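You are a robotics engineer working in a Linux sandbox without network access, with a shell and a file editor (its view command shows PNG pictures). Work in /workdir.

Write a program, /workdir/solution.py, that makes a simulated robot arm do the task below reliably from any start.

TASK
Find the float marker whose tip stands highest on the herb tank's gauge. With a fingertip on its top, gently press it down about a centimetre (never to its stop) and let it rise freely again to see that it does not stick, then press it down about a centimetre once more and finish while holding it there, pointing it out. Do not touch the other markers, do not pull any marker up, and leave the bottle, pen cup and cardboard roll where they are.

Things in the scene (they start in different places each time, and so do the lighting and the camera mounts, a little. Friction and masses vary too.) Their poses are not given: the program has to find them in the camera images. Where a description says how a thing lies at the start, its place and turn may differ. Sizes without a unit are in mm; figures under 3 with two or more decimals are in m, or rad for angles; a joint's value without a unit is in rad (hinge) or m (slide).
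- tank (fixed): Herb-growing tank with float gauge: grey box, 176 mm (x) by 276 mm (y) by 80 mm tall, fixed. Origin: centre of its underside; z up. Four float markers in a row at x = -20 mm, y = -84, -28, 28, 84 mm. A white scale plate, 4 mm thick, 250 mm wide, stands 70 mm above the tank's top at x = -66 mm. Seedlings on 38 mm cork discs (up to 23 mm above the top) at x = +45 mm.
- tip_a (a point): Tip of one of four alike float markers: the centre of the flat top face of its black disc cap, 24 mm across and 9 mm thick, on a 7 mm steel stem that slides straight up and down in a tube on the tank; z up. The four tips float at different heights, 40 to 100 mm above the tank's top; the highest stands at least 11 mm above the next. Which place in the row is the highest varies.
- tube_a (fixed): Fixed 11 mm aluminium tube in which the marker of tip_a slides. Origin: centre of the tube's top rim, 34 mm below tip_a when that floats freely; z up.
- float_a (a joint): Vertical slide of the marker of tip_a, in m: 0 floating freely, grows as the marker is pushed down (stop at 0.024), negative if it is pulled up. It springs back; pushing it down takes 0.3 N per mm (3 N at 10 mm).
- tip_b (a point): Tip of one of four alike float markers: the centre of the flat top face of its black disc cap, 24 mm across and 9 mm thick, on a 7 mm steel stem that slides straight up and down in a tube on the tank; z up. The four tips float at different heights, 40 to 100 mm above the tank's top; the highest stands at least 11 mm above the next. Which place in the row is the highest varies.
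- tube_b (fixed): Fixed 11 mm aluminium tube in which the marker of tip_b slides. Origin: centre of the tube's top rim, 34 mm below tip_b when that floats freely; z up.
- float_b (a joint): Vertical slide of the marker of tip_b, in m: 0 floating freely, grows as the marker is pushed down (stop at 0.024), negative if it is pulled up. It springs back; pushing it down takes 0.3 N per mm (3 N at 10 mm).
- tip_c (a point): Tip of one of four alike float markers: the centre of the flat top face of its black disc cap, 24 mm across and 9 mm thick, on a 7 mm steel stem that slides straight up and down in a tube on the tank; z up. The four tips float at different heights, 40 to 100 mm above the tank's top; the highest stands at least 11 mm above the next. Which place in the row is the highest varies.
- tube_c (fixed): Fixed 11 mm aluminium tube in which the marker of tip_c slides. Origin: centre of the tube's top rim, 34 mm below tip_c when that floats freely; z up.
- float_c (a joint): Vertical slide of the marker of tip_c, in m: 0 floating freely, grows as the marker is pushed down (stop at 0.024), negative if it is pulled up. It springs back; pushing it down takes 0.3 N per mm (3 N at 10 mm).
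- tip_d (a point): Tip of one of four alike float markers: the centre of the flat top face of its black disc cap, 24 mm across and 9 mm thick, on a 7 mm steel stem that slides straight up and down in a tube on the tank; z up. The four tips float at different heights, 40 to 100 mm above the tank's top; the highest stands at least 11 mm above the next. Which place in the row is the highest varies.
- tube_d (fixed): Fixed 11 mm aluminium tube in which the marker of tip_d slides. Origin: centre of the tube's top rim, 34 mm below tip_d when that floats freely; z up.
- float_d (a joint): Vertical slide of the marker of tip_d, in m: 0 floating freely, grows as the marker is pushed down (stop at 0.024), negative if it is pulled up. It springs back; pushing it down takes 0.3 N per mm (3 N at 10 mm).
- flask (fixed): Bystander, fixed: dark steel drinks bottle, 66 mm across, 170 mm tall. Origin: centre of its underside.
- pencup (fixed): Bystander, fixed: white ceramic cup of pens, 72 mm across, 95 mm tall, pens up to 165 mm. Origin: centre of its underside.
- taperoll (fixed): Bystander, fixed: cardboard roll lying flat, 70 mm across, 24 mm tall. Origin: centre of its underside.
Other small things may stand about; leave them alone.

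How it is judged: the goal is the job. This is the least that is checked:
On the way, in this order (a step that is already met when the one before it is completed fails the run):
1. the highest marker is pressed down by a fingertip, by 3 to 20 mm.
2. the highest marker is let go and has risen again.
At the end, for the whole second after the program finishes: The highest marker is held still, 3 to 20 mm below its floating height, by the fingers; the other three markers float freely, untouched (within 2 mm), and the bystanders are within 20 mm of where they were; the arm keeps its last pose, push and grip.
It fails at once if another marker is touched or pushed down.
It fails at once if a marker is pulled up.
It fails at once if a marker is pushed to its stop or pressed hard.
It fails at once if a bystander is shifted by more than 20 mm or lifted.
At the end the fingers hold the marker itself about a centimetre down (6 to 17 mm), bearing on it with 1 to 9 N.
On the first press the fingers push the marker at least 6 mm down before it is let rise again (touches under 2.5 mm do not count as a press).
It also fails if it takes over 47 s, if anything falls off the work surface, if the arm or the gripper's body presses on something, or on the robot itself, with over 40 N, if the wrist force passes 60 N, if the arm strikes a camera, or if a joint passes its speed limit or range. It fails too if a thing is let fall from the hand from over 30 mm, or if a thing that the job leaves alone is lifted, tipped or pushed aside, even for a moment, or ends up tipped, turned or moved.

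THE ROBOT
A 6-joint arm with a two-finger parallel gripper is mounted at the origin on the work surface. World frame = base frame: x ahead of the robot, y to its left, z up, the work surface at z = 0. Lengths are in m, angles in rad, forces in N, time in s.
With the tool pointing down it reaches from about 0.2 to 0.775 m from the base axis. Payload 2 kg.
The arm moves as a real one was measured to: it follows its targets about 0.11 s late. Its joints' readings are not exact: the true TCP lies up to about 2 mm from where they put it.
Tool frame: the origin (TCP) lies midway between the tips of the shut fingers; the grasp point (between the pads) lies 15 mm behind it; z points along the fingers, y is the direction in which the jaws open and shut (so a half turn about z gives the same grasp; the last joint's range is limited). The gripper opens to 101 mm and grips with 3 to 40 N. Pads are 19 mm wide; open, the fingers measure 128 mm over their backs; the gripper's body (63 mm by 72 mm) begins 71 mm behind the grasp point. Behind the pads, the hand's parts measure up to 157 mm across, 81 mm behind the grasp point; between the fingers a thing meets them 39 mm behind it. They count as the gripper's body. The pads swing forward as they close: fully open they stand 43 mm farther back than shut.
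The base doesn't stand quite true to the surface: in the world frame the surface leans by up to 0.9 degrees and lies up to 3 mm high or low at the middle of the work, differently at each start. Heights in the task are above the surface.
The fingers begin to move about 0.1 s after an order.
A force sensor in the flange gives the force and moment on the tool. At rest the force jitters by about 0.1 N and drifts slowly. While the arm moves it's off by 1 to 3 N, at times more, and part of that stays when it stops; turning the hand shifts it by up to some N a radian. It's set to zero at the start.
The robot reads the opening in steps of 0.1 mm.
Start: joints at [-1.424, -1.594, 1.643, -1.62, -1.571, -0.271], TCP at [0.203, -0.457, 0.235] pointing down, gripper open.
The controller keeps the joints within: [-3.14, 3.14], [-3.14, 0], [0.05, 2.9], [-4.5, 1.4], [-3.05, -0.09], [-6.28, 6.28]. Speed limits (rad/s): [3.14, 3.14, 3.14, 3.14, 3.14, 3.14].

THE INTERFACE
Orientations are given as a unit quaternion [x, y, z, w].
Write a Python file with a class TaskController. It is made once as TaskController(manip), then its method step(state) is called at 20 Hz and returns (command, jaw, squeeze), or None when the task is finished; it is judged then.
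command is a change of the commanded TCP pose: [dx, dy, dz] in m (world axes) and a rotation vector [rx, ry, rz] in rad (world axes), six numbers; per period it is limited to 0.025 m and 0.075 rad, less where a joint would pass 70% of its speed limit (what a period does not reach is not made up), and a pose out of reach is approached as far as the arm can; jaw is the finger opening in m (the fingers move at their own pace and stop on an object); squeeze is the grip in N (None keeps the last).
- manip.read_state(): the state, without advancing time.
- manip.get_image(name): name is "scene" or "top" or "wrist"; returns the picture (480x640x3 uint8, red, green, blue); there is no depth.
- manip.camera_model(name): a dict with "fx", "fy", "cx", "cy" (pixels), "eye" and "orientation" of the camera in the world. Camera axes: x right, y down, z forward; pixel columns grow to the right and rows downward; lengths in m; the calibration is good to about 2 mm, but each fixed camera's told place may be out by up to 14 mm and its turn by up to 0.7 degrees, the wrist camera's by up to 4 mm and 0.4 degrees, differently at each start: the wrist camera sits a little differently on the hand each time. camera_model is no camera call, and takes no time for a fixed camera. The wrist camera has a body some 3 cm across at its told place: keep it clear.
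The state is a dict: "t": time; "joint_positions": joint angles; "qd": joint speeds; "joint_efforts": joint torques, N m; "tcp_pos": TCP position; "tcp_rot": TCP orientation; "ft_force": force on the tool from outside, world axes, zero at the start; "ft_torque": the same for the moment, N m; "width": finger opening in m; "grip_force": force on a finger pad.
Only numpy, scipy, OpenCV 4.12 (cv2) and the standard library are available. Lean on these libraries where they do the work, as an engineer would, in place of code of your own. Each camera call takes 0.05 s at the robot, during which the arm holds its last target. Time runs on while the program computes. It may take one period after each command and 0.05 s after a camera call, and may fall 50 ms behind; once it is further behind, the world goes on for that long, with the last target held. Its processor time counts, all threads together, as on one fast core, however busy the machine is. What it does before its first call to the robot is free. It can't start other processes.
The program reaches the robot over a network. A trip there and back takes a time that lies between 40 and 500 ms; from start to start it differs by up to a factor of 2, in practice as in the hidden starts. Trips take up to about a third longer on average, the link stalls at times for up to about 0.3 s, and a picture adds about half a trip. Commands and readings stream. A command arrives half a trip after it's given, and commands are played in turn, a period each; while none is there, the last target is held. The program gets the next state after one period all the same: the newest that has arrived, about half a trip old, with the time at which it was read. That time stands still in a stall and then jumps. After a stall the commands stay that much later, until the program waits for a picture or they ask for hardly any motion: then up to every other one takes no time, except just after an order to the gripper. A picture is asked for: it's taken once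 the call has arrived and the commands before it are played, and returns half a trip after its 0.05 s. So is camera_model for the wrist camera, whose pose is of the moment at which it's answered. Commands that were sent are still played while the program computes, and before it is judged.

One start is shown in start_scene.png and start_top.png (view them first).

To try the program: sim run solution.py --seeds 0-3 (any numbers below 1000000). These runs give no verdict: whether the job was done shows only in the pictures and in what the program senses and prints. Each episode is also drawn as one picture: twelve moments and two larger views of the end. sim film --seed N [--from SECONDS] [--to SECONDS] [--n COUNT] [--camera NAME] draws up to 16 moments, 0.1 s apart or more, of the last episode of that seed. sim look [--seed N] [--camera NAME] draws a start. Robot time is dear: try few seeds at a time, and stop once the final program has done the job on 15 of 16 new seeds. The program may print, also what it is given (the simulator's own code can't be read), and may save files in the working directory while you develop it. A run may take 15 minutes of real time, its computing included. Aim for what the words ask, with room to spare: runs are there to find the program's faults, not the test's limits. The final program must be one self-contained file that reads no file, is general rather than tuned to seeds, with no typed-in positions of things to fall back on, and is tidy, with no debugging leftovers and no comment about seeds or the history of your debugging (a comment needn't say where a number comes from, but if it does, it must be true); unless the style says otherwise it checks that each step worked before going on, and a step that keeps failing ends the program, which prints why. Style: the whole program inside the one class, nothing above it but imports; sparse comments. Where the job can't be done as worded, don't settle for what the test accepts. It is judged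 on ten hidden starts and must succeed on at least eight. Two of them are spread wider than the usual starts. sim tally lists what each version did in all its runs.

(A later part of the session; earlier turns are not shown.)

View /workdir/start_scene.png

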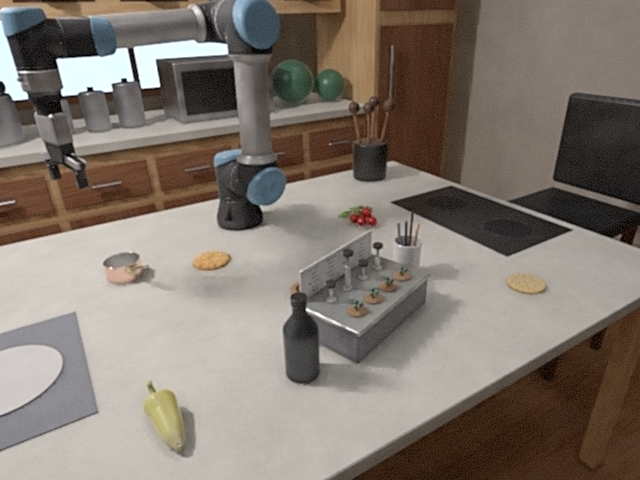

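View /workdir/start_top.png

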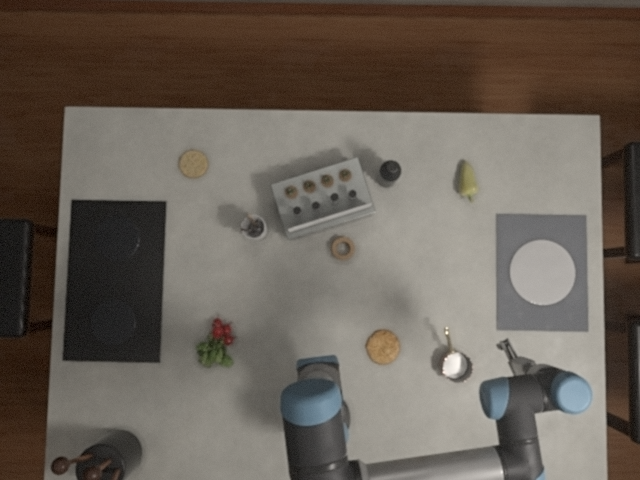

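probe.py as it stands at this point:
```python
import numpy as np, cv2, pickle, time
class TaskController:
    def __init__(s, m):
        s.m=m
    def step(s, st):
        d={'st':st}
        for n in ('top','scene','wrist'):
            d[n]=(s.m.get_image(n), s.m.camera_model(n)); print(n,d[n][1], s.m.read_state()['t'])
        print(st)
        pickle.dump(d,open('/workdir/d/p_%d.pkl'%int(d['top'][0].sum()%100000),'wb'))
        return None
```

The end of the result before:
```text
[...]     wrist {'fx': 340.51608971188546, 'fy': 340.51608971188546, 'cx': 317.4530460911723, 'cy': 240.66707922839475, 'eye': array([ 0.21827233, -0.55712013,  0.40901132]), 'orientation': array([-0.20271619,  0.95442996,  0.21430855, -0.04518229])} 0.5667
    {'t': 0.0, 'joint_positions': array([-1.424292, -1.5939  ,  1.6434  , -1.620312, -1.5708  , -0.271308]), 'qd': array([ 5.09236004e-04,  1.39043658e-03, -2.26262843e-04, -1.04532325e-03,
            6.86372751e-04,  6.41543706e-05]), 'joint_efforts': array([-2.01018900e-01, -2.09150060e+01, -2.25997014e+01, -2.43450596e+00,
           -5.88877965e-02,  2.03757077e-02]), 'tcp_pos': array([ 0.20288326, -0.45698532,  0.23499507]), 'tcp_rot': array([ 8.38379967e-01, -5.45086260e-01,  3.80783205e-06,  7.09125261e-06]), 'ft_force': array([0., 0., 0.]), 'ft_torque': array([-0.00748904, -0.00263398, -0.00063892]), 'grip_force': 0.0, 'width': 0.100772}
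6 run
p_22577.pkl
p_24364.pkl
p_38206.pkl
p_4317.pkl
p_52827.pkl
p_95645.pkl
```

```bash
cd /workdir; cat > v.py <<'E'
import pickle,glob,cv2,numpy as np
from scipy.spatial.transform import Rotation as R
ims=[]
for f in sorted(glob.glob('d/p_*.pkl')):
    d=pickle.load(open(f,'rb'))
    im=d['top'][0][90:330,160:480]
    ims.append(cv2.resize(im,None,fx=2,fy=2,interpolation=cv2.INTER_CUBIC))
cv2.imwrite('pics/a.png',np.vstack([np.hstack(ims[i:i+2]) for i in (0,2,4)])[...,::-1])
st=d['st'];c=d['wrist'][1]
Rt=R.from_quat(st['tcp_rot']);print(Rt.inv().apply(c['eye']-st['tcp_pos']),(Rt.inv()*R.from_quat(c['orientation'])).as_matrix(), Rt.as_matrix())
E
python3 v.py
```

View /workdir/pics/a.png

```text
[ 0.09776452  0.02655511 -0.17403529] [[ 6.25768088e-04 -9.04064433e-01 -4.27395730e-01]
 [ 9.99999598e-01  8.40269951e-04 -3.13270187e-04]
 [ 6.42344224e-04 -4.27395362e-01  9.04064595e-01]] [[ 4.05750971e-01 -9.13983670e-01 -4.84931542e-06]
 [-9.13983670e-01 -4.05750971e-01  7.70143421e-06]
 [-9.00659955e-06  1.30733070e-06 -1.00000000e+00]]
```

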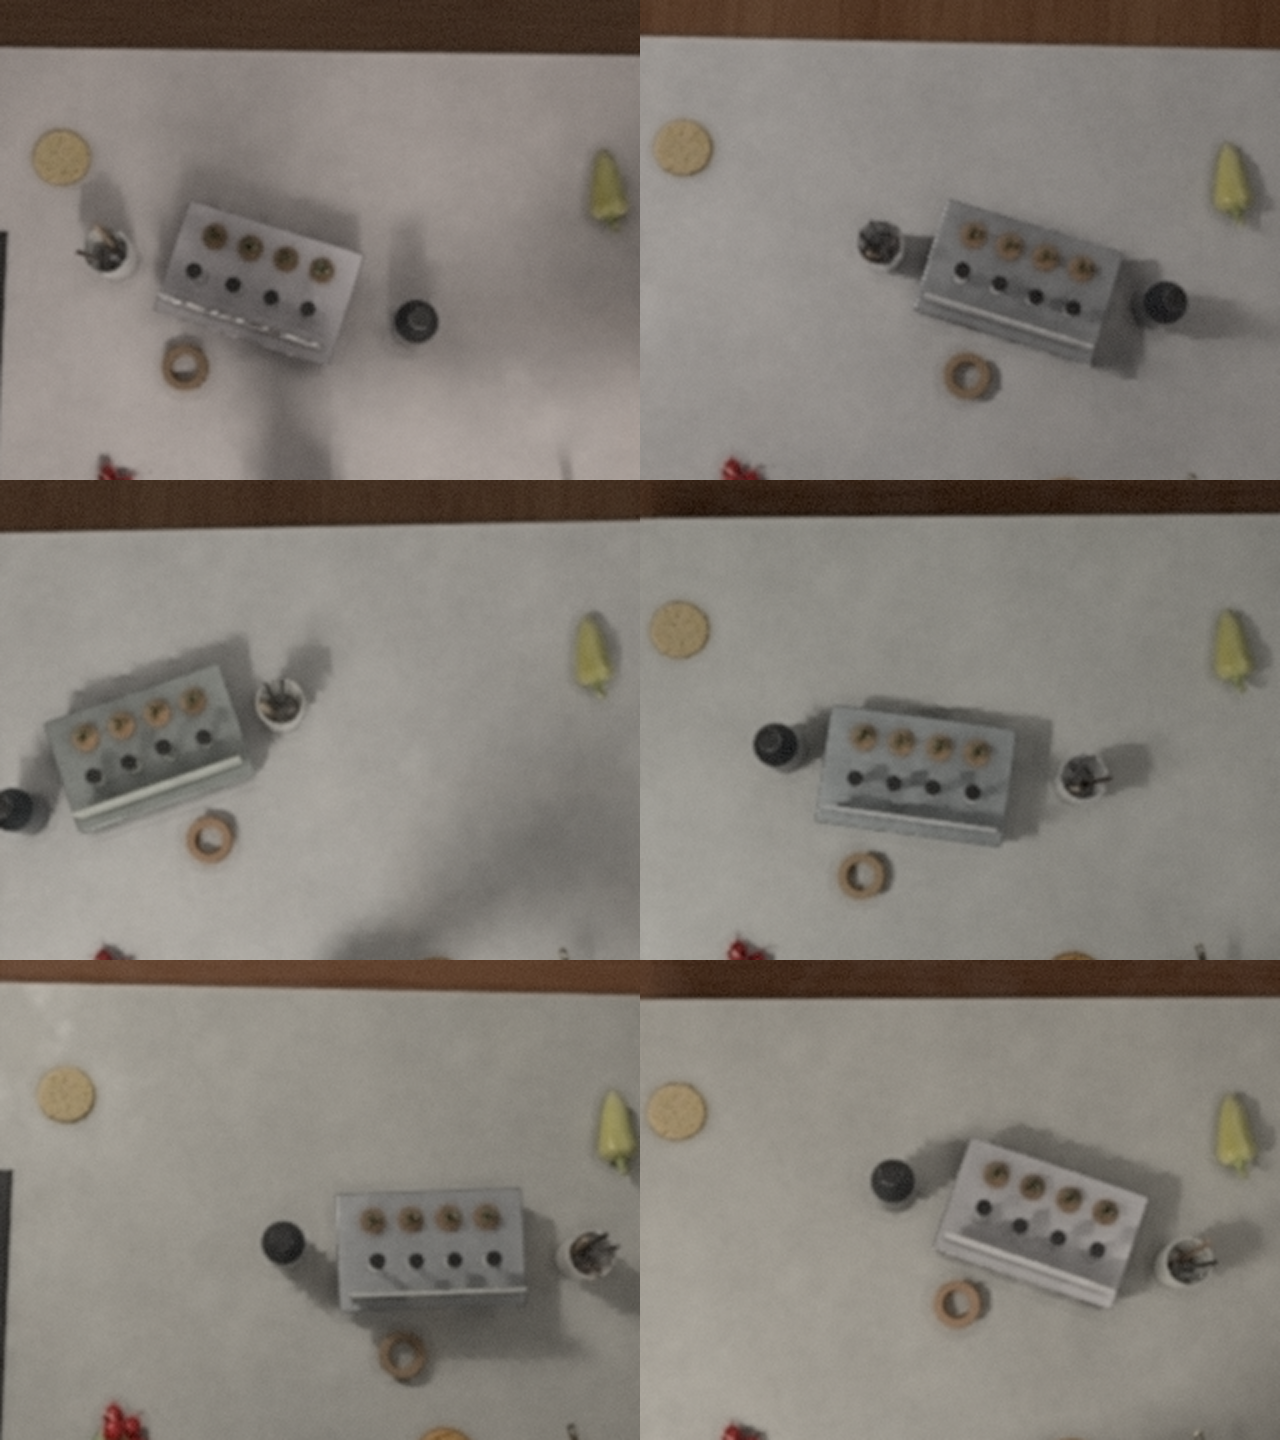

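```bash
cd /workdir; cat > top.py <<'E'
import pickle,glob,cv2,numpy as np,time
from scipy.spatial.transform import Rotation as R
from scipy import ndimage
ROW=np.array([-.084,-.028,.028,.084])
def project(cam,p):
    q=(p-cam['eye'])@R.from_quat(cam['orientation']).as_matrix()
    return q[...,:2]/q[...,2:]*[cam['fx'],cam['fy']]+[cam['cx'],cam['cy']]
def backproject(cam,uv,z):
    d=np.c_[(uv-[cam['cx'],cam['cy']])/[cam['fx'],cam['fy']],np.ones(len(uv))]@R.from_quat(cam['orientation']).as_matrix().T
    return cam['eye']+d*((z-cam['eye'][2])/d[:,2])[:,None]
def find(img,cam):
    f=np.log(img.astype(np.float32)+8)
    g=f.mean(2); w=f[...,0]-f[...,2]
    px=cam['fx']/(cam['eye'][2]-.15)
    bl=lambda a,s:cv2.GaussianBlur(a,(0,0),s*px)
    disc=lambda d:cv2.getStructuringElement(cv2.MORPH_ELLIPSE,(int(d*px)|1,)*2)
    dark=cv2.morphologyEx(bl(g,.004),cv2.MORPH_BLACKHAT,disc(.042))
    dark=bl(dark,.004)
    cork=bl(cv2.morphologyEx(bl(w,.004),cv2.MORPH_TOPHAT,disc(.065)),.007)
    v,u=np.nonzero((dark==cv2.dilate(dark,disc(.03)))&(dark>.2))
    P=backproject(cam,np.c_[u,v].astype(float),.15)
    s=dark[v,u]
    k=(np.hypot(P[:,0],P[:,1])<.9)&(P[:,0]>.1);P=P[k];s=s[k]
    D=np.linalg.norm(P[:,None]-P,axis=2)
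    out=[]
    for i,j in zip(*np.nonzero(abs(D-.168)<.018)):
        ey=(P[j]-P[i])/D[i,j]; ex=np.array([ey[1],-ey[0],0]); c=(P[i]+P[j])/2
        caps=c+ROW[:,None]*ey
        d=np.linalg.norm(caps[:,None]-P,axis=2)
        if d.min(1).max()>.012: continue
        uv=project(cam,caps+.065*ex-[0,0,.063])
        ck=ndimage.map_coordinates(cork,uv.T[::-1],order=1)
        out.append((np.sort(ck)[:3].mean()*s[d.argmin(1)].min(),c,np.degrees(np.arctan2(ex[1],ex[0])),ck,s[d.argmin(1)]))
    out.sort(key=lambda o:-o[0])
    return out,len(P)
np.set_printoptions(precision=3,suppress=True)
for f in sorted(glob.glob('d/p_*.pkl')):
    d=pickle.load(open(f,'rb'));t=time.time()
    o,n=find(*d['top']);print(f,n,time.time()-t)
    for x in o[:3]:print('  ',*x)
E
python3 top.py
```

```text
d/p_22577.pkl 53 0.06053614616394043
   0.15689583 [0.539 0.117 0.15 ] -18.140294451822 [0.231 0.28  0.261 0.286] [0.609 0.683 0.717 0.652]
   0.004858835 [0.593 0.092 0.15 ] 162.4296887574286 [0.006 0.011 0.011 0.014] [0.624 0.585 0.568 0.519]
   0.0020317803 [0.593 0.092 0.15 ] -17.570311242571393 [0.005 0.006 0.004 0.003] [0.519 0.568 0.585 0.624]
d/p_24364.pkl 51 0.04624509811401367
   0.20862316 [ 0.556 -0.083  0.15 ] -17.43580122260678 [0.325 0.333 0.325 0.322] [0.697 0.697 0.644 0.721]
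   0.07259918 [ 0.571 -0.027  0.15 ] -17.450135247561047 [0.335 0.327 0.327 0.001] [0.697 0.644 0.721 0.333]
   0.033435717 [0.589 0.03  0.15 ] -15.48875631107201 [0.298 0.299 0.001 0.002] [0.644 0.721 0.333 0.397]
d/p_38206.pkl 58 0.04665207862854004
   0.14411393 [0.558 0.263 0.15 ] 18.61912939833452 [0.291 0.329 0.335 0.32 ] [0.528 0.554 0.502 0.46 ]
   0.050008528 [0.585 0.208 0.15 ] 22.799834349212844 [0.004 0.228 0.313 0.334] [0.276 0.528 0.554 0.502]
   0.0022469175 [0.613 0.279 0.15 ] -163.85053891728072 [0.012 0.012 0.008 0.009] [0.296 0.24  0.29  0.337]
d/p_4317.pkl 63 0.04791736602783203
   0.19366518 [0.51  0.063 0.15 ] -8.017956111643034 [0.302 0.316 0.319 0.313] [0.738 0.675 0.664 0.623]
   0.005480096 [0.571 0.049 0.15 ] 169.58253404679868 [0.015 0.013 0.02  0.022] [0.445 0.341 0.395 0.379]
   0.0044917124 [0.585 0.105 0.15 ] 167.39068119244138 [0.017 0.017 0.016 0.023] [0.267 0.445 0.341 0.395]
d/p_52827.pkl 52 0.04411602020263672
   0.19794257 [ 0.512 -0.151  0.15 ] 2.3112309245430924 [0.266 0.292 0.29  0.276] [0.734 0.722 0.713 0.73 ]
   0.0049434793 [ 0.567 -0.146  0.15 ] -176.68673173893688 [0.013 0.011 0.013 0.011] [0.481 0.49  0.456 0.427]
   0.0016819413 [ 0.572 -0.198  0.15 ] -175.64262370612778 [0.01  0.013 0.013 0.001] [0.49  0.456 0.427 0.202]
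d/p_95645.pkl 51 0.046672821044921875
   0.13127564 [ 0.575 -0.118  0.15 ] -22.42187721355315 [0.248 0.249 0.219 0.235] [0.62  0.59  0.561 0.74 ]
   0.0033219624 [ 0.627 -0.136  0.15 ] 159.58485494604406 [0.006 0.008 0.007 0.006] [0.544 0.595 0.607 0.624]
   0.003216301 [ 0.627 -0.136  0.15 ] -20.415145053955943 [0.006 0.005 0.007 0.008] [0.624 0.607 0.595 0.544]
```

```bash
cd /workdir; cat > probe.py <<'E'
import numpy as np, cv2, pickle
from scipy.spatial.transform import Rotation as R
from scipy import ndimage
E
sed -n '/^ROW/,/return out,len/p' top.py | sed 's/np.sort(ck)\[:3\].mean()/ck.min()/' >> probe.py
cat >> probe.py <<'E'
class TaskController:
    def __init__(s, m):
        s.m=m; s.g=s.run(); s.log=[]
    def step(s, st):
        s.st=st; s.log.append(st)
        c=next(s.g,None)
        return None if c is None else (c,0.0,10.)
    def move(s,p,r,v=.3):
        dp=p-s.p; dr=(r*s.r.inv()).as_rotvec()
        n=int(max(np.linalg.norm(dp)/v,np.linalg.norm(dr)/.8,.4)*1.57/.05)+1
        for w in np.diff(.5-.5*np.cos(np.linspace(0,np.pi,n+1))): yield np.r_[dp,dr]*w
        s.p=p;s.r=r
        for i in range(10): yield np.zeros(6)
    def run(s):
        s.p=s.st['tcp_pos'];s.r=R.from_quat(s.st['tcp_rot'])
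        o,_=find(s.m.get_image('top'),s.m.camera_model('top'))
        c=o[0][1].copy();c[2]=0;Y=R.from_euler('z',o[0][2],degrees=True)
        down=R.from_euler('x',np.pi)
        d={'c':c,'yaw':o[0][2],'v':[]}
        for off,tilt in (((-.02,-.05,.23),0),((-.02,.10,.23),0),((.03,.0266,.22),20),((0,.028,.21),0)):
            yield from s.move(c+Y.apply(off),Y*R.from_euler('y',tilt,degrees=True)*down)
            im=s.m.get_image('wrist');cam=s.m.camera_model('wrist')
            yield np.zeros(6)
            d['v'].append((im,cam,s.st)); print(s.st['t'],s.st['tcp_pos']-s.p,s.st['ft_force'],s.st['width'])
        d['log']=s.log
        pickle.dump(d,open('/workdir/d/w_%d.pkl'%int(c[1]*1000+500),'wb'))
E
sim run probe.py --seeds 0-2; cat > v.py <<'E'
import pickle,glob,cv2,numpy as np
for i,f in enumerate(sorted(glob.glob('d/w_*.pkl'))):
    v=[x[0] for x in pickle.load(open(f,'rb'))['v']]
    cv2.imwrite('pics/a%d.png'%i,np.vstack([np.hstack(v[:2]),np.hstack(v[2:])])[...,::-1])
E
python3 v.py
```

View /workdir/pics/a0.png

View /workdir/pics/a1.png

View /workdir/pics/a2.png

```text
seed 0: ran (9.52 s)
  peaks (forces smoothed over 0.04 s; joint_speed as a share of its limit): {'wrist_N': 1.31, 'joint_speed': 0.41}
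  printed:
    3.3917 [ 3.56442867e-06 -2.15810011e-06  8.79772532e-06] [-5.14128997 -1.06705233 -0.39142513] -0.0
    5.025 [ 5.94426927e-06 -8.48014914e-06  9.26855542e-06] [-5.48076221 -1.05989902 -0.45596997] -0.0
    6.5667 [3.61145686e-06 2.75705172e-07 4.67579520e-06] [-4.86924747 -0.73048781  1.16358184] -0.0
    8.1167 [ 2.14455794e-06 -6.55333639e-06  6.84948267e-06] [-4.18531808 -0.39538983 -0.39908759] -0.0
seed 1: ran (11.14 s)
  peaks (forces smoothed over 0.04 s; joint_speed as a share of its limit): {'wrist_N': 1.3, 'joint_speed': 0.47}
  printed:
    4.9583 [ 5.89256988e-06  3.82633632e-06 -6.52089158e-07] [ 0.45894165  6.23630534 -0.4103884 ] -0.0
    6.6167 [3.45482540e-06 9.56617234e-07 4.26815840e-07] [0.83435467 6.08253459 0.04470962] -0.0
    8.175 [-2.13035291e-06  4.20290874e-07 -1.10279654e-05] [ 2.3094605   6.84900515 -1.22302371] -0.0
    9.7417 [3.94561734e-06 2.01828711e-06 4.37996715e-06] [1.6900595  6.09914474 0.72616827] -0.0
seed 2: ran (9.39 s)
  peaks (forces smoothed over 0.04 s; joint_speed as a share of its limit): {'wrist_N': 1.3, 'joint_speed': 0.38}
  printed:
    3.3917 [-3.76573443e-06 -2.68722543e-06  2.48809959e-06] [0.41982745 0.7903014  0.10354195] -0.0
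    5.0 [-1.29686691e-07 -6.05511258e-06  6.24770450e-06] [0.92020725 1.52005093 0.63153235] -0.0
    6.5 [-5.81422218e-06 -2.78107022e-06 -1.08734232e-06] [ 0.06230717  1.3776576  -0.66961343] -0.0
    8.0083 [-8.79547679e-08 -2.37674307e-06  3.82981491e-06] [ 0.14366427  1.35122489 -0.15491914] -0.0
seed 0 drawn, picture: /workdir/pics/film_9_0.png
seed 1 drawn, picture: /workdir/pics/film_9_1.png
seed 2 drawn, picture: /workdir/pics/film_9_2.png
3 run
```

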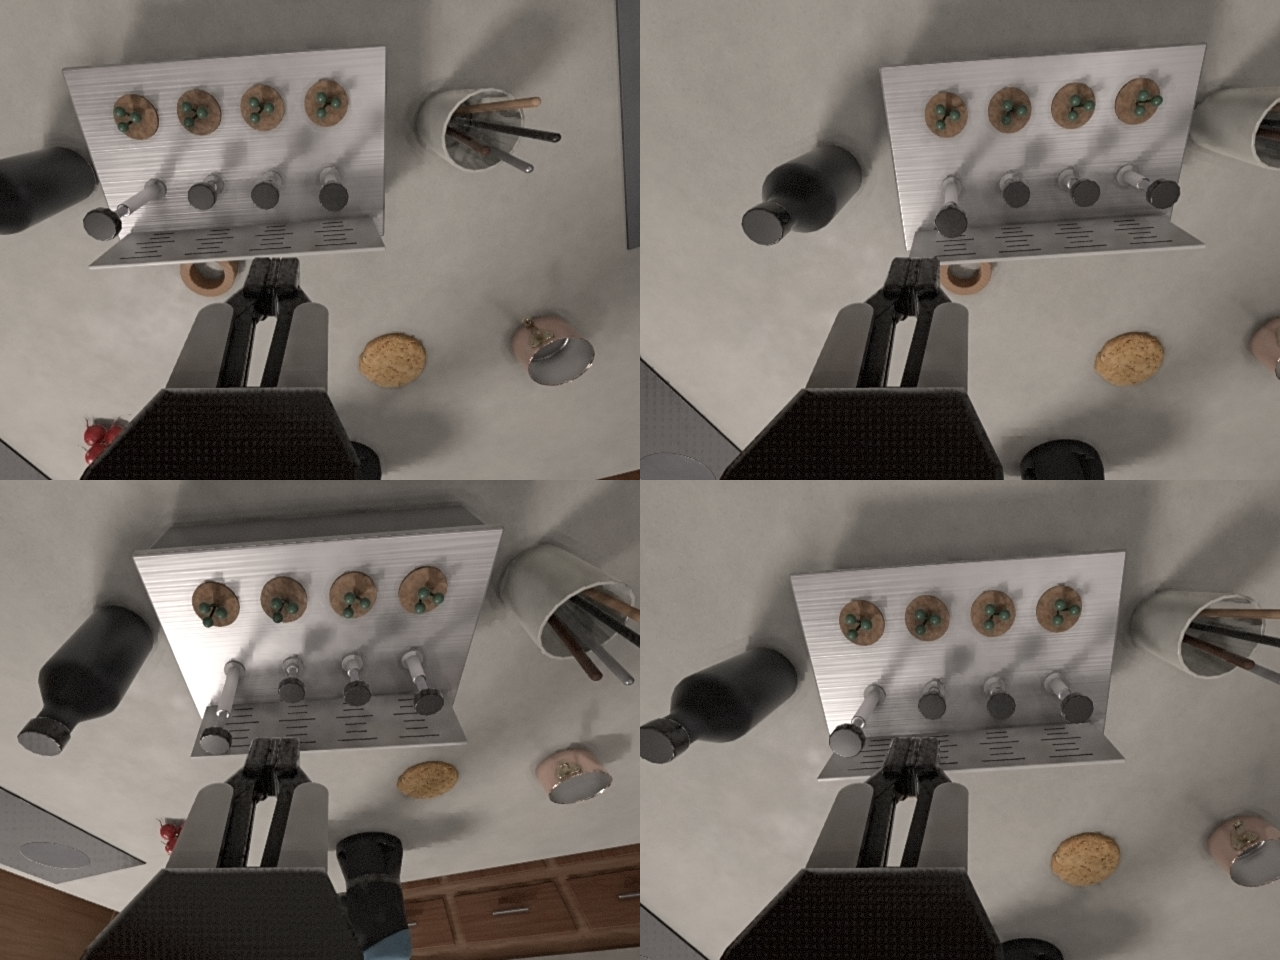

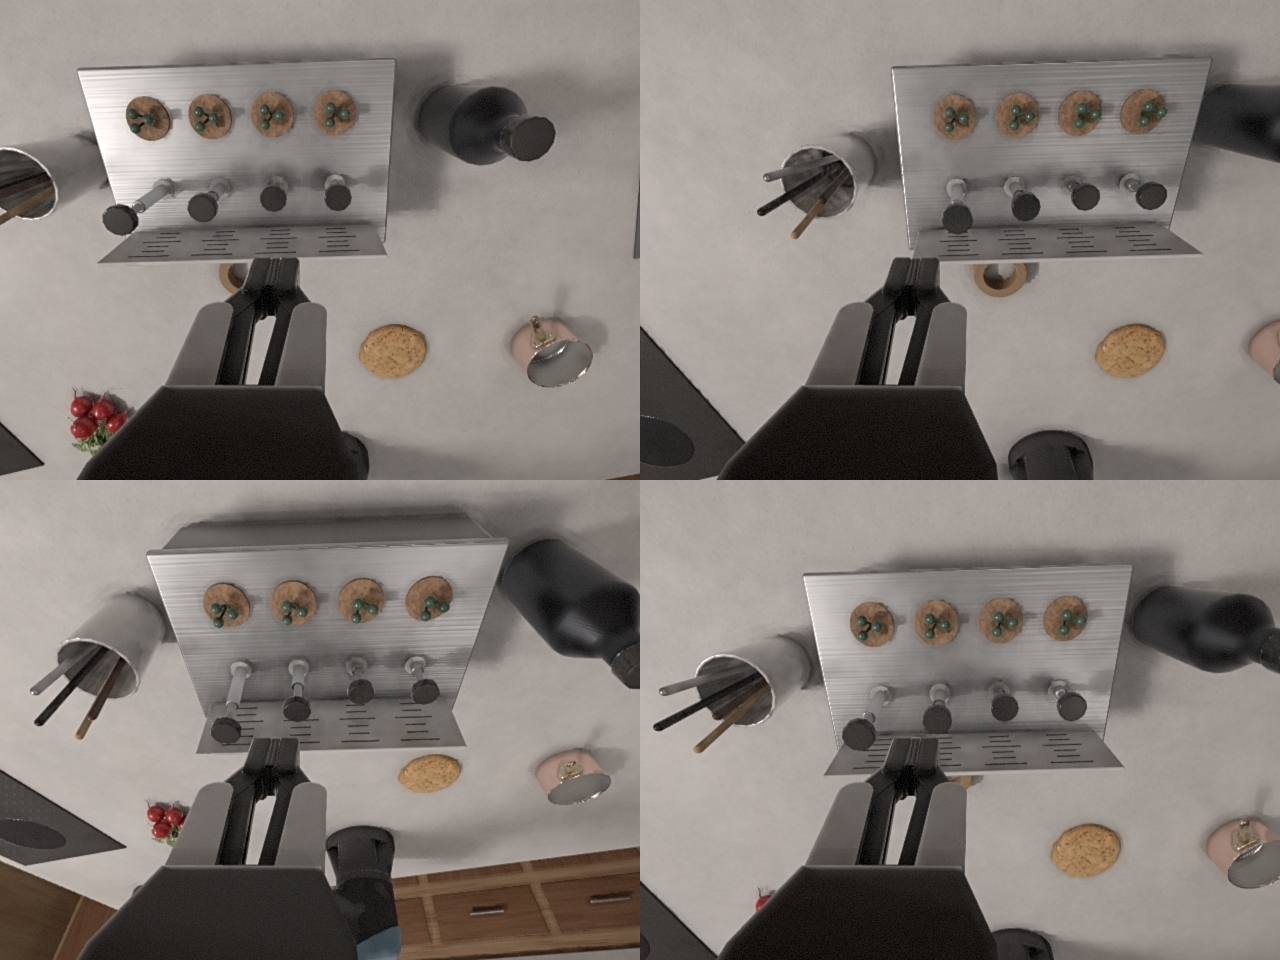

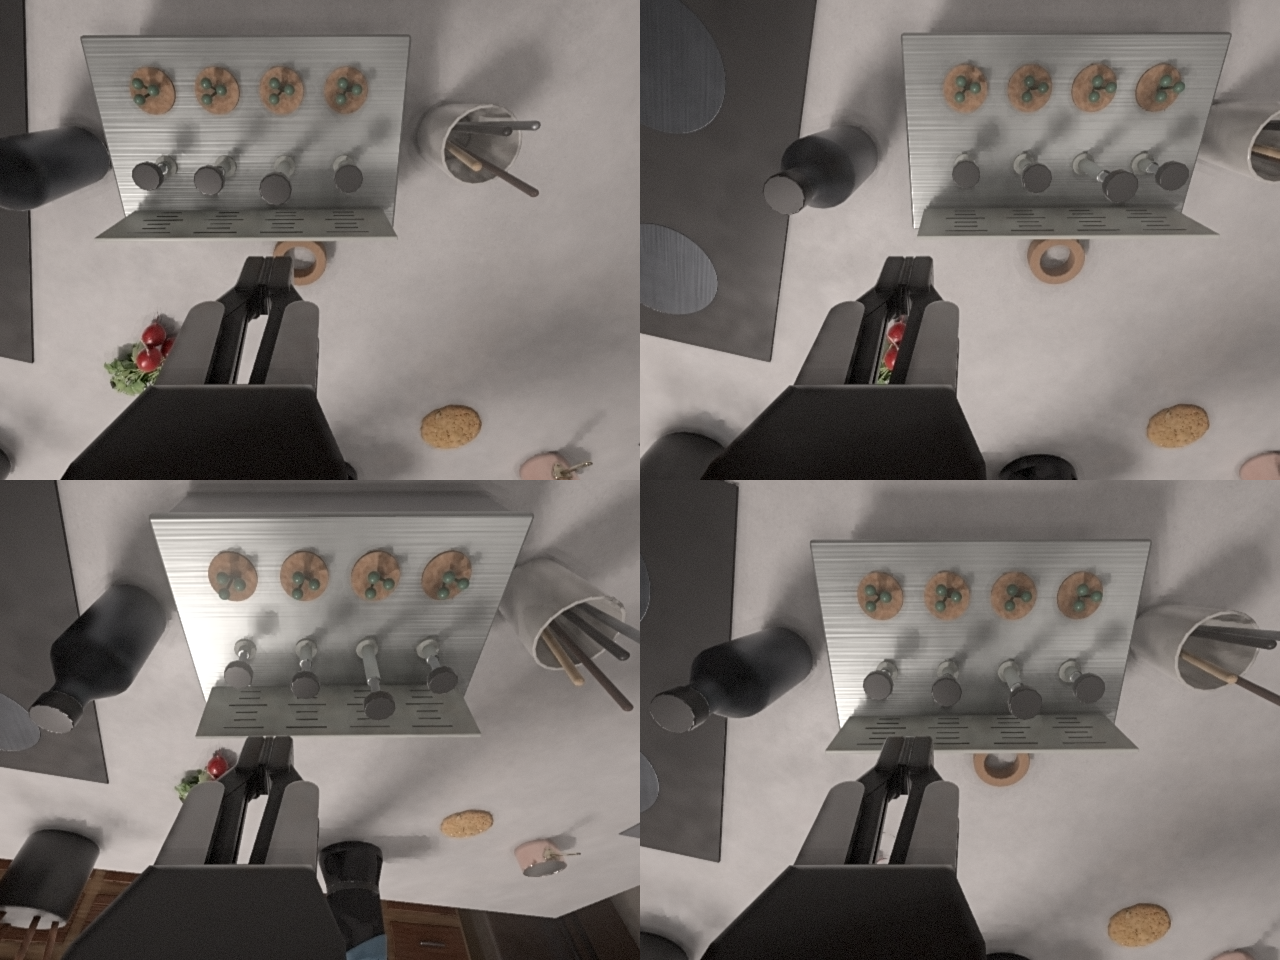

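```bash
cd /workdir; cat > solution.py <<'E'
import cv2
import numpy as np
from scipy import ndimage, optimize
from scipy.spatial.transform import Rotation


class TaskController:
    """Finds the highest float marker, presses it, lets it rise, and holds it pressed."""

    PERIOD = 0.05
    ROW = np.array([-0.084, -0.028, 0.028, 0.084])
    CAP_RADIUS = 0.012
    CAP_THICKNESS = 0.009
    TIP_MID_Z = 0.150
    TIP_Z_RANGE = (0.108, 0.192)
    CORK_FROM_CAP = np.array([0.065, 0.0, -0.063])
    STIFFNESS = 300.0

    SURVEY_Z = 0.230
    HOVER = 0.012
    SET_BACK = 0.003
    DEPTH = 0.0105
    UP = np.array([0.0, 0.0, 1.0])

    class Failure(Exception):
        pass

    def __init__(self, manip):
        self.manip = manip
        self.state = None
        self.pos = None
        self.rot = None
        self.script = self.run()

    def step(self, state):
        self.state = state
        try:
            command = next(self.script)
        except StopIteration:
            return None
        except self.Failure as reason:
            print(f"Stopped: {reason}")
            return None
        return command, 0.0, 10.0

    def run(self):
        self.pos = np.array(self.state["tcp_pos"])
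        self.rot = Rotation.from_quat(self.state["tcp_rot"])
        centre, heading = self.find_row(self.look("top"))
        tips = yield from self.survey(centre, heading)
        print(tips)
        tip = tips[np.argmax(tips[:, 2])]
        spot = tip - heading.apply([self.SET_BACK, 0, 0])
        yield from self.move(np.r_[spot[:2], self.SURVEY_Z])
        for dz, v in ((.012, .1), (-.005, .02), (-.010, .02), (.012, .02), (-.010, .02)):
            yield from self.move(spot + dz * self.UP, speed=v)
            F = []
            for _ in range(10):
                yield np.zeros(6)
                F.append(self.state["ft_force"])
            self.look("wrist")
            print(self.state['t'], dz, np.mean(F, 0))

    def survey(self, centre, heading):
        rot = heading * Rotation.from_euler("x", np.pi)
        views = []
        for along in (-0.05, 0.025, 0.10):
            pos = centre + heading.apply([-0.045, along, 0.0])
            pos[2] = self.SURVEY_Z
            yield from self.move(pos, rot)
            views.append(self.look("wrist"))
        tips = self.sweep_caps(views, centre, heading)
        return np.array([self.fit_cap(views, tip)[0] for tip in tips])

    # Motion

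    def move(self, pos, rot=None, speed=0.3):
        """Moves smoothly in a straight line and waits until the arm has arrived."""
        rot = self.rot if rot is None else rot
        for _ in range(3):
            change = np.r_[pos - self.pos, (rot * self.rot.inv()).as_rotvec()]
            duration = max(np.linalg.norm(change[:3]) / speed, np.linalg.norm(change[3:]) / 0.8, 0.3)
            steps = int(np.ceil(duration * np.pi / 2 / self.PERIOD))
            for share in np.diff(0.5 - 0.5 * np.cos(np.linspace(0, np.pi, steps + 1))):
                yield change * share
            self.pos, self.rot = pos, rot
            for _ in range(40):
                yield np.zeros(6)
                at_pos = np.array(self.state["tcp_pos"])
                at_rot = Rotation.from_quat(self.state["tcp_rot"])
                if np.linalg.norm(at_pos - pos) < 0.0003 and (at_rot * rot.inv()).magnitude() < 0.003:
                    return
            self.pos, self.rot = at_pos, at_rot
        raise self.Failure(f"the arm does not reach {np.round(pos, 3)}")

    # Vision

    def look(self, name):
        image = self.manip.get_image(name)
        model = self.manip.camera_model(name)
        intrinsics = np.array([[model["fx"], 0, model["cx"]], [0, model["fy"], model["cy"]], [0, 0, 1]])
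        colour = np.log(image.astype(np.float32) + 8)
        return {
            "grey": colour.mean(axis=2),
            "warmth": colour[..., 0] - colour[..., 2],
            "eye": np.array(model["eye"]),
            "matrix": intrinsics @ Rotation.from_quat(model["orientation"]).as_matrix().T,
        }

    @staticmethod
    def project(view, points):
        pixels = (points - view["eye"]) @ view["matrix"].T
        return pixels[..., :2] / pixels[..., 2:]

    @staticmethod
    def sample(image, pixels):
        return ndimage.map_coordinates(image, [pixels[..., 1], pixels[..., 0]], order=1, mode="nearest")

    def find_row(self, view):
        """Rough centre and heading of the markers: four dark dots in a row beside four corks."""
        ends = self.project(view, np.array([[0, 0, self.TIP_MID_Z], [0, 0.1, self.TIP_MID_Z]]))
        scale = np.linalg.norm(ends[1] - ends[0]) / 0.1

        def blur(image, size):
            return cv2.GaussianBlur(image, (0, 0), size * scale)

        def disc(size):
            return cv2.getStructuringElement(cv2.MORPH_ELLIPSE, (int(size * scale) | 1,) * 2)

        dark = blur(cv2.morphologyEx(blur(view["grey"], 0.004), cv2.MORPH_BLACKHAT, disc(0.042)), 0.004)
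        cork = blur(cv2.morphologyEx(blur(view["warmth"], 0.004), cv2.MORPH_TOPHAT, disc(0.065)), 0.007)
        v, u = np.nonzero((dark == cv2.dilate(dark, disc(0.03))) & (dark > 0.1))
        rays = np.c_[u, v, np.ones(len(u))] @ np.linalg.inv(view["matrix"]).T
        dots = view["eye"] + rays * (self.TIP_MID_Z - view["eye"][2]) / rays[:, 2:]
        dots = dots[np.hypot(dots[:, 0], dots[:, 1]) < 0.9]
        spans = np.linalg.norm(dots[:, None] - dots, axis=2)
        best, found = 0.01, None
        for i, j in zip(*np.nonzero(abs(spans - np.ptp(self.ROW)) < 0.018)):
            along = (dots[j] - dots[i]) / spans[i, j]
            centre = (dots[i] + dots[j]) / 2
            heading = Rotation.from_euler("z", np.arctan2(-along[0], along[1]))
            caps = centre + np.outer(self.ROW, along)
            corks = caps + heading.apply(self.CORK_FROM_CAP)
            darkness = np.sort(self.sample(dark, self.project(view, caps)))[:2].mean()
            score = darkness * self.sample(cork, self.project(view, corks)).min()
            if score > best:
                best, found = score, (centre, heading)
        return found

    def sweep_caps(self, views, centre, heading):
        """Rough tips: sweeps a level plane up to where all views show a row of dark discs."""
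        cell, half_x, half_y = 0.001, 65, 150
        axes = heading.as_matrix()[:, :2] * cell
        corner = centre - axes @ [half_x, half_y]
        offsets = np.mgrid[-16:17, -16:17][::-1].astype(np.float32)
        radius = np.maximum(np.hypot(*offsets), 1e-3)
        ring = np.exp(-0.5 * (radius - self.CAP_RADIUS / cell - 0.5) ** 2)
        kernels = offsets / radius * ring / ring.sum()
        heights = np.arange(*self.TIP_Z_RANGE, 0.002)
        scores = np.zeros((len(heights), 2 * half_y + 1, 2 * half_x + 1), np.float32)
        for score, height in zip(scores, heights):
            for view in views:
                origin = np.r_[corner[:2], height - self.CAP_THICKNESS / 2]
                warp = view["matrix"] @ np.c_[axes, origin - view["eye"]]
                plane = cv2.warpPerspective(view["grey"], warp, score.shape[::-1], borderMode=cv2.BORDER_REPLICATE,
                                            flags=cv2.INTER_LINEAR | cv2.WARP_INVERSE_MAP)
                plane = cv2.GaussianBlur(plane, (0, 0), 1.0)
                gx, gy = (cv2.Sobel(plane, -1, *order, scale=0.125) for order in ((1, 0), (0, 1)))
                norm = (cv2.magnitude(gx, gy) + 0.04) * len(views)
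                score += cv2.filter2D(gx / norm, -1, kernels[0]) + cv2.filter2D(gy / norm, -1, kernels[1])

        best = scores.max(axis=0)
        nearby = cv2.dilate(best, np.ones((5, 5), np.uint8))
        turns, ys, xs = np.meshgrid(np.arange(-0.16, 0.161, 0.02), np.arange(-48, 49), np.arange(-45, 46),
                                    indexing="ij")
        places = [(np.rint(half_y + ys + y * np.cos(turns)).astype(int),
                   np.rint(half_x + xs - y * np.sin(turns)).astype(int)) for y in self.ROW / cell]
        row = np.argmax(sum(nearby[place] for place in places))
        tips = []
        for y, x in places:
            y, x = y.flat[row] - 3, x.flat[row] - 3
            block = scores[:, y:y + 7, x:x + 7]
            k, dy, dx = np.unravel_index(np.argmax(block), block.shape)
            tips.append(np.r_[(corner + axes @ [x + dx, y + dy])[:2], heights[k]])
        return np.array(tips)

    def outline(self, view, tip, angles):
        """Pixels and outward normals of a cap's outline; angle 0 faces the camera."""
        towards = view["eye"] - tip
        bearing = np.arctan2(towards[1], towards[0]) + angles
        radial = np.c_[np.cos(bearing), np.sin(bearing), np.zeros(len(angles))]
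        lower = radial @ towards > self.CAP_RADIUS
        points = tip + self.CAP_RADIUS * radial - np.outer(lower, self.UP) * self.CAP_THICKNESS
        pixels = self.project(view, points)
        tangents = self.project(view, points + 1e-4 * np.cross(self.UP, radial)) - pixels
        normals = tangents[:, ::-1] * [-1, 1] / np.linalg.norm(tangents, axis=1, keepdims=True)
        return points - tip, pixels, normals

    def fit_cap(self, views, tip):
        """Fits a cap's outline to the edges in all views; returns its tip and the share that fits."""
        angles = np.linspace(0, 2 * np.pi, 48, endpoint=False)
        for reach in (4.0, 2.5, 2.0):
            steps = np.arange(-reach, reach + 0.01, 0.125)
            edges = []
            for view in views:
                rim, pixels, normals = self.outline(view, tip, angles)
                profiles = self.sample(np.exp(view["grey"]), pixels[:, None] + steps[:, None] * normals[:, None])
                slopes = ndimage.gaussian_filter1d(profiles, 5, axis=1, order=1, mode="nearest")
                edges.append((view, rim, pixels + steps[slopes.argmax(axis=1), None] * normals, normals))

            def misfit(point):
                return np.concatenate([((self.project(view, point + rim) - seen) * normals).sum(axis=1)
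                                       for view, rim, seen, normals in edges])

            fit = optimize.least_squares(misfit, tip, loss="cauchy", f_scale=0.4, x_scale=0.001)
            tip = fit.x
        return tip, np.mean(abs(fit.fun) < 0.8)
E
cat > off.py <<'E'
import pickle,glob,cv2,numpy as np,time
from scipy.spatial.transform import Rotation as R
from solution import TaskController as T
np.set_printoptions(precision=4,suppress=True)
class M:
    def get_image(s,n):return s.x[0]
    def camera_model(s,n):return s.x[1]
m=M();t=T(m)
def V(x):m.x=x;return t.look('')
def crop(x,tip,ang=np.linspace(0,6.283,24)):
    v=V(x);c=t.project(v,tip).astype(int);o=c-32
    im=cv2.resize(cv2.getRectSubPix(x[0],(64,64),tuple(o+31.5)),None,fx=4,fy=4,interpolation=cv2.INTER_CUBIC)
    for p in t.outline(v,tip,ang)[1]:cv2.circle(im,tuple(np.rint((p-o+.5)*4-.5).astype(int)),1,(255,0,0),-1)
    return im
if __name__=='__main__':
  for f in sorted(glob.glob('d/p_*.pkl')):
    c,h=t.find_row(V(pickle.load(open(f,'rb'))['top']));print(c,h.as_rotvec(degrees=True))
  rows=[]
  for f in sorted(glob.glob('d/w_*.pkl')):
    d=pickle.load(open(f,'rb'));vs=[V(x) for x in d['v']]
    t0=time.time();tips=t.sweep_caps([vs[0],vs[1],vs[3]],np.r_[d['c'][:2],.15],R.from_euler('z',d['yaw'],degrees=True));print(time.time()-t0,d['c'])
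    T2=[]
    for p in tips:
        a,q=t.fit_cap([vs[0],vs[1],vs[3]],p);b,q2=t.fit_cap(vs[2:],p);print(p,a,q,b-a,q2);T2.append(a)
    print(np.linalg.norm(np.diff(np.array(T2)[:,:2],axis=0),axis=1))
    for k in (0,1): rows.append(np.hstack([crop(d['v'][k],p) for p in T2]))
  cv2.imwrite('pics/a.png',np.vstack(rows)[...,::-1])
E
python3 off.py
```

View /workdir/pics/a.png

```text
[0.5394 0.1173 0.15  ] [  0.       0.     -18.1403]
[ 0.5558 -0.0828  0.15  ] [  0.       0.     -17.4358]
[0.5575 0.2635 0.15  ] [ 0.      0.     18.6191]
[0.5097 0.0629 0.15  ] [ 0.     0.    -8.018]
[ 0.5115 -0.1506  0.15  ] [0.     0.     2.3112]
[ 0.5747 -0.1177  0.15  ] [  0.       0.     -22.4219]
4.832570552825928 [ 0.5747 -0.1177  0.    ]
[ 0.5358 -0.199   0.148 ] [ 0.535  -0.1984  0.1456] 0.3888888888888889 [-0.002  -0.0003 -0.0013] 0.4270833333333333
[ 0.5538 -0.1448  0.134 ] [ 0.5536 -0.1444  0.1312] 0.4444444444444444 [-0.0051 -0.0002 -0.0049] 0.53125
[ 0.5724 -0.0919  0.126 ] [ 0.5713 -0.0907  0.1228] 0.4375 [-0.0007 -0.0001 -0.0008] 0.4270833333333333
[ 0.5906 -0.0399  0.182 ] [ 0.589  -0.0382  0.1796] 0.5138888888888888 [ 0.0017 -0.0014  0.0032] 0.6145833333333334
[0.0572 0.0565 0.0553]
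5.150994539260864 [ 0.5558 -0.0828  0.    ]
[ 0.5143 -0.1683  0.124 ] [ 0.5146 -0.1684  0.123 ] 0.5277777777777778 [-0.0018 -0.0006 -0.0007] 0.4791666666666667
[ 0.5291 -0.1143  0.122 ] [ 0.5299 -0.1144  0.1201] 0.5 [-0.0006  0.0008  0.0036] 0.4375
[ 0.545  -0.0606  0.144 ] [ 0.5448 -0.0603  0.1409] 0.4236111111111111 [-0.0019  0.0002 -0.0002] 0.4895833333333333
[ 0.5608 -0.0069  0.168 ] [ 0.5591 -0.0057  0.1643] 0.4513888888888889 [ 0.0001 -0.0002  0.0009] 0.4583333333333333
[0.0561 0.0562 0.0564]
4.762289762496948 [0.5575 0.2635 0.    ]
[0.5958 0.1687 0.134 ] [0.5963 0.168  0.1334] 0.4444444444444444 [-0.002  -0.0011 -0.0035] 0.5
[0.5789 0.2221 0.166 ] [0.5781 0.2219 0.164 ] 0.375 [-0.0013 -0.0009 -0.0018] 0.4375
[0.56   0.2749 0.138 ] [0.5596 0.2752 0.1372] 0.3611111111111111 [-0.0031 -0.0005 -0.0002] 0.5625
[0.5412 0.3276 0.126 ] [0.5402 0.3283 0.1236] 0.6388888888888888 [ 0.0005 -0.0002  0.0024] 0.6458333333333334
[0.0568 0.0564 0.0565]
```

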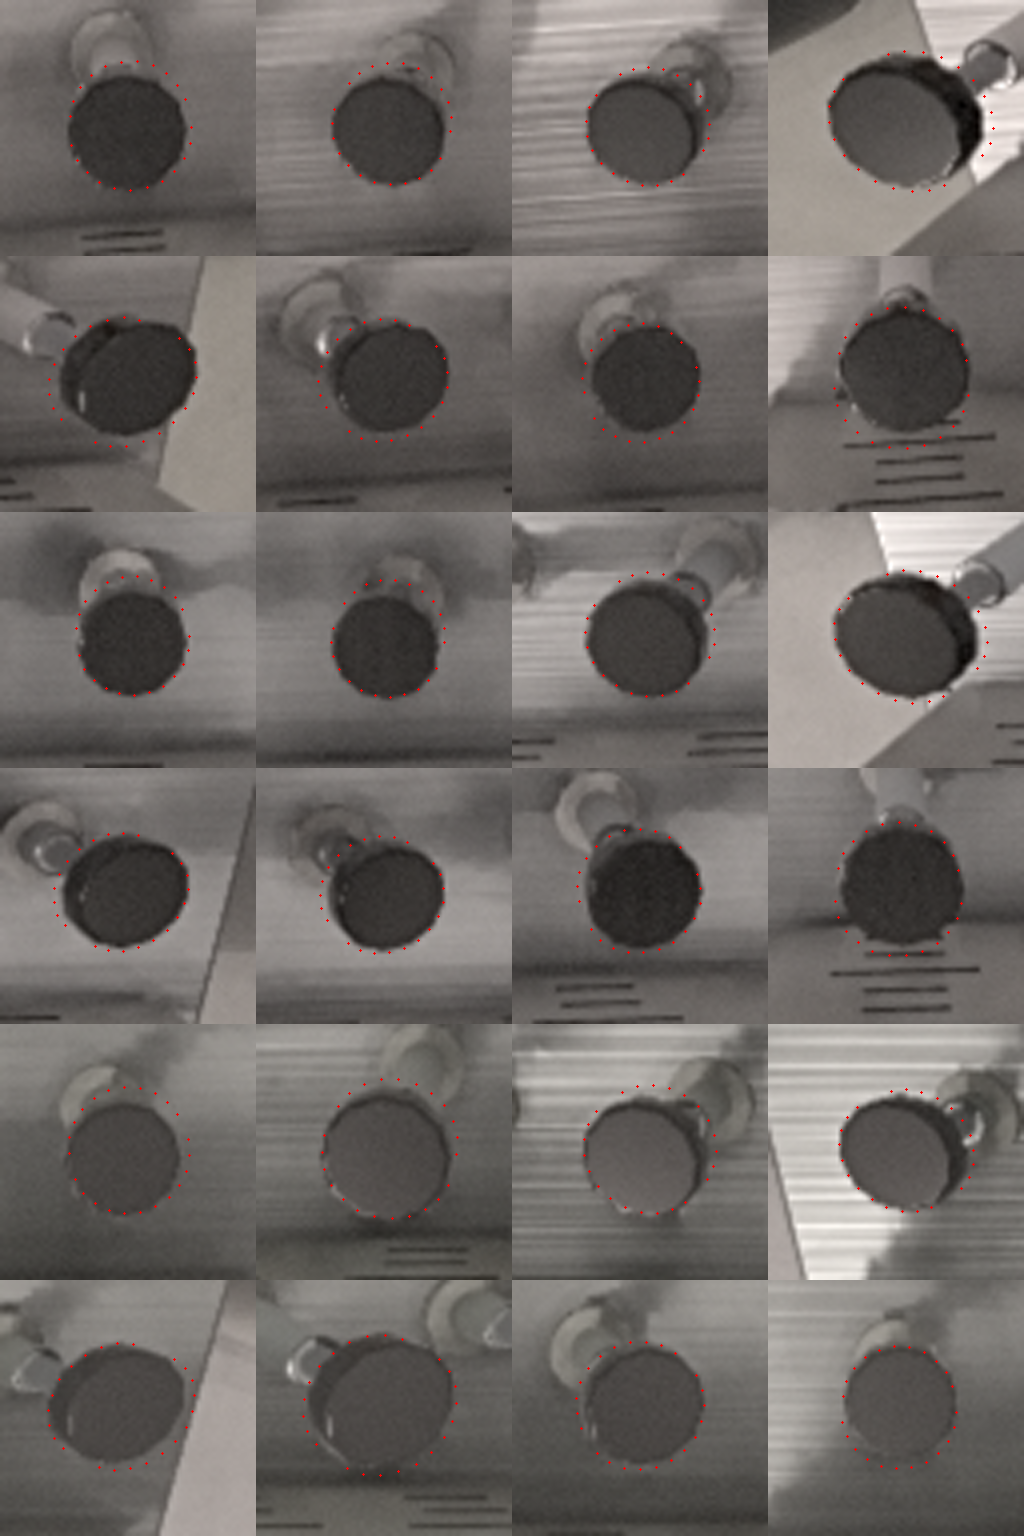

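```bash
cd /workdir; cat > o2.py <<'E'
from off import *
import cProfile
D=[]
for f in sorted(glob.glob('d/w_*.pkl')):
    d=pickle.load(open(f,'rb'));vs=[V(x) for x in d['v']]
    pr=cProfile.Profile();pr.enable()
    tips=t.sweep_caps([vs[0],vs[1],vs[3]],np.r_[d['c'][:2],.15],R.from_euler('z',d['yaw'],degrees=True));pr.disable()
    D.append((vs,tips))
import pstats;pstats.Stats(pr).sort_stats('tottime').print_stats(5)
for r in (.011,.0113,.0116,.012):
  for th in (.004,.005,.006,.007,.009):
    t.CAP_RADIUS=r;t.CAP_THICKNESS=th
    print(r,th,np.mean([t.fit_cap(vs,p)[1] for vs,tips in D for p in tips]))
d=pickle.load(open(sorted(glob.glob('d/w_*.pkl'))[0],'rb'))
cv2.imwrite('pics/a.png',cv2.resize(d['v'][2][0][170:290,180:460],None,fx=4.5,fy=4.5,interpolation=cv2.INTER_CUBIC)[...,::-1])
E
python3 o2.py
```

View /workdir/pics/a.png

```text
         6922 function calls in 4.143 seconds

   Ordered by: internal time
   List reduced from 60 to 5 due to restriction <5>

   ncalls  tottime  percall  cumtime  percall filename:lineno(function)
      252    3.904    0.015    3.904    0.015 {filter2D}
      126    0.084    0.001    0.084    0.001 {warpPerspective}
        1    0.080    0.080    4.143    4.143 /workdir/solution.py:150(sweep_caps)
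      126    0.023    0.000    0.023    0.000 {GaussianBlur}
      252    0.019    0.000    0.019    0.000 {Sobel}


0.011 0.004 0.5815972222222222
0.011 0.005 0.5850694444444444
0.011 0.006 0.5894097222222222
0.011 0.007 0.646701388888889
0.011 0.009 0.685329861111111
0.0113 0.004 0.6002604166666666
0.0113 0.005 0.6106770833333334
0.0113 0.006 0.6380208333333334
0.0113 0.007 0.681423611111111
0.0113 0.009 0.6558159722222222
0.0116 0.004 0.6050347222222222
0.0116 0.005 0.6276041666666666
0.0116 0.006 0.6705729166666666
0.0116 0.007 0.6753472222222222
0.0116 0.009 0.576388888888889
0.012 0.004 0.5933159722222222
0.012 0.005 0.6228298611111112
0.012 0.006 0.6067708333333334
0.012 0.007 0.5581597222222222
0.012 0.009 0.4618055555555555
```

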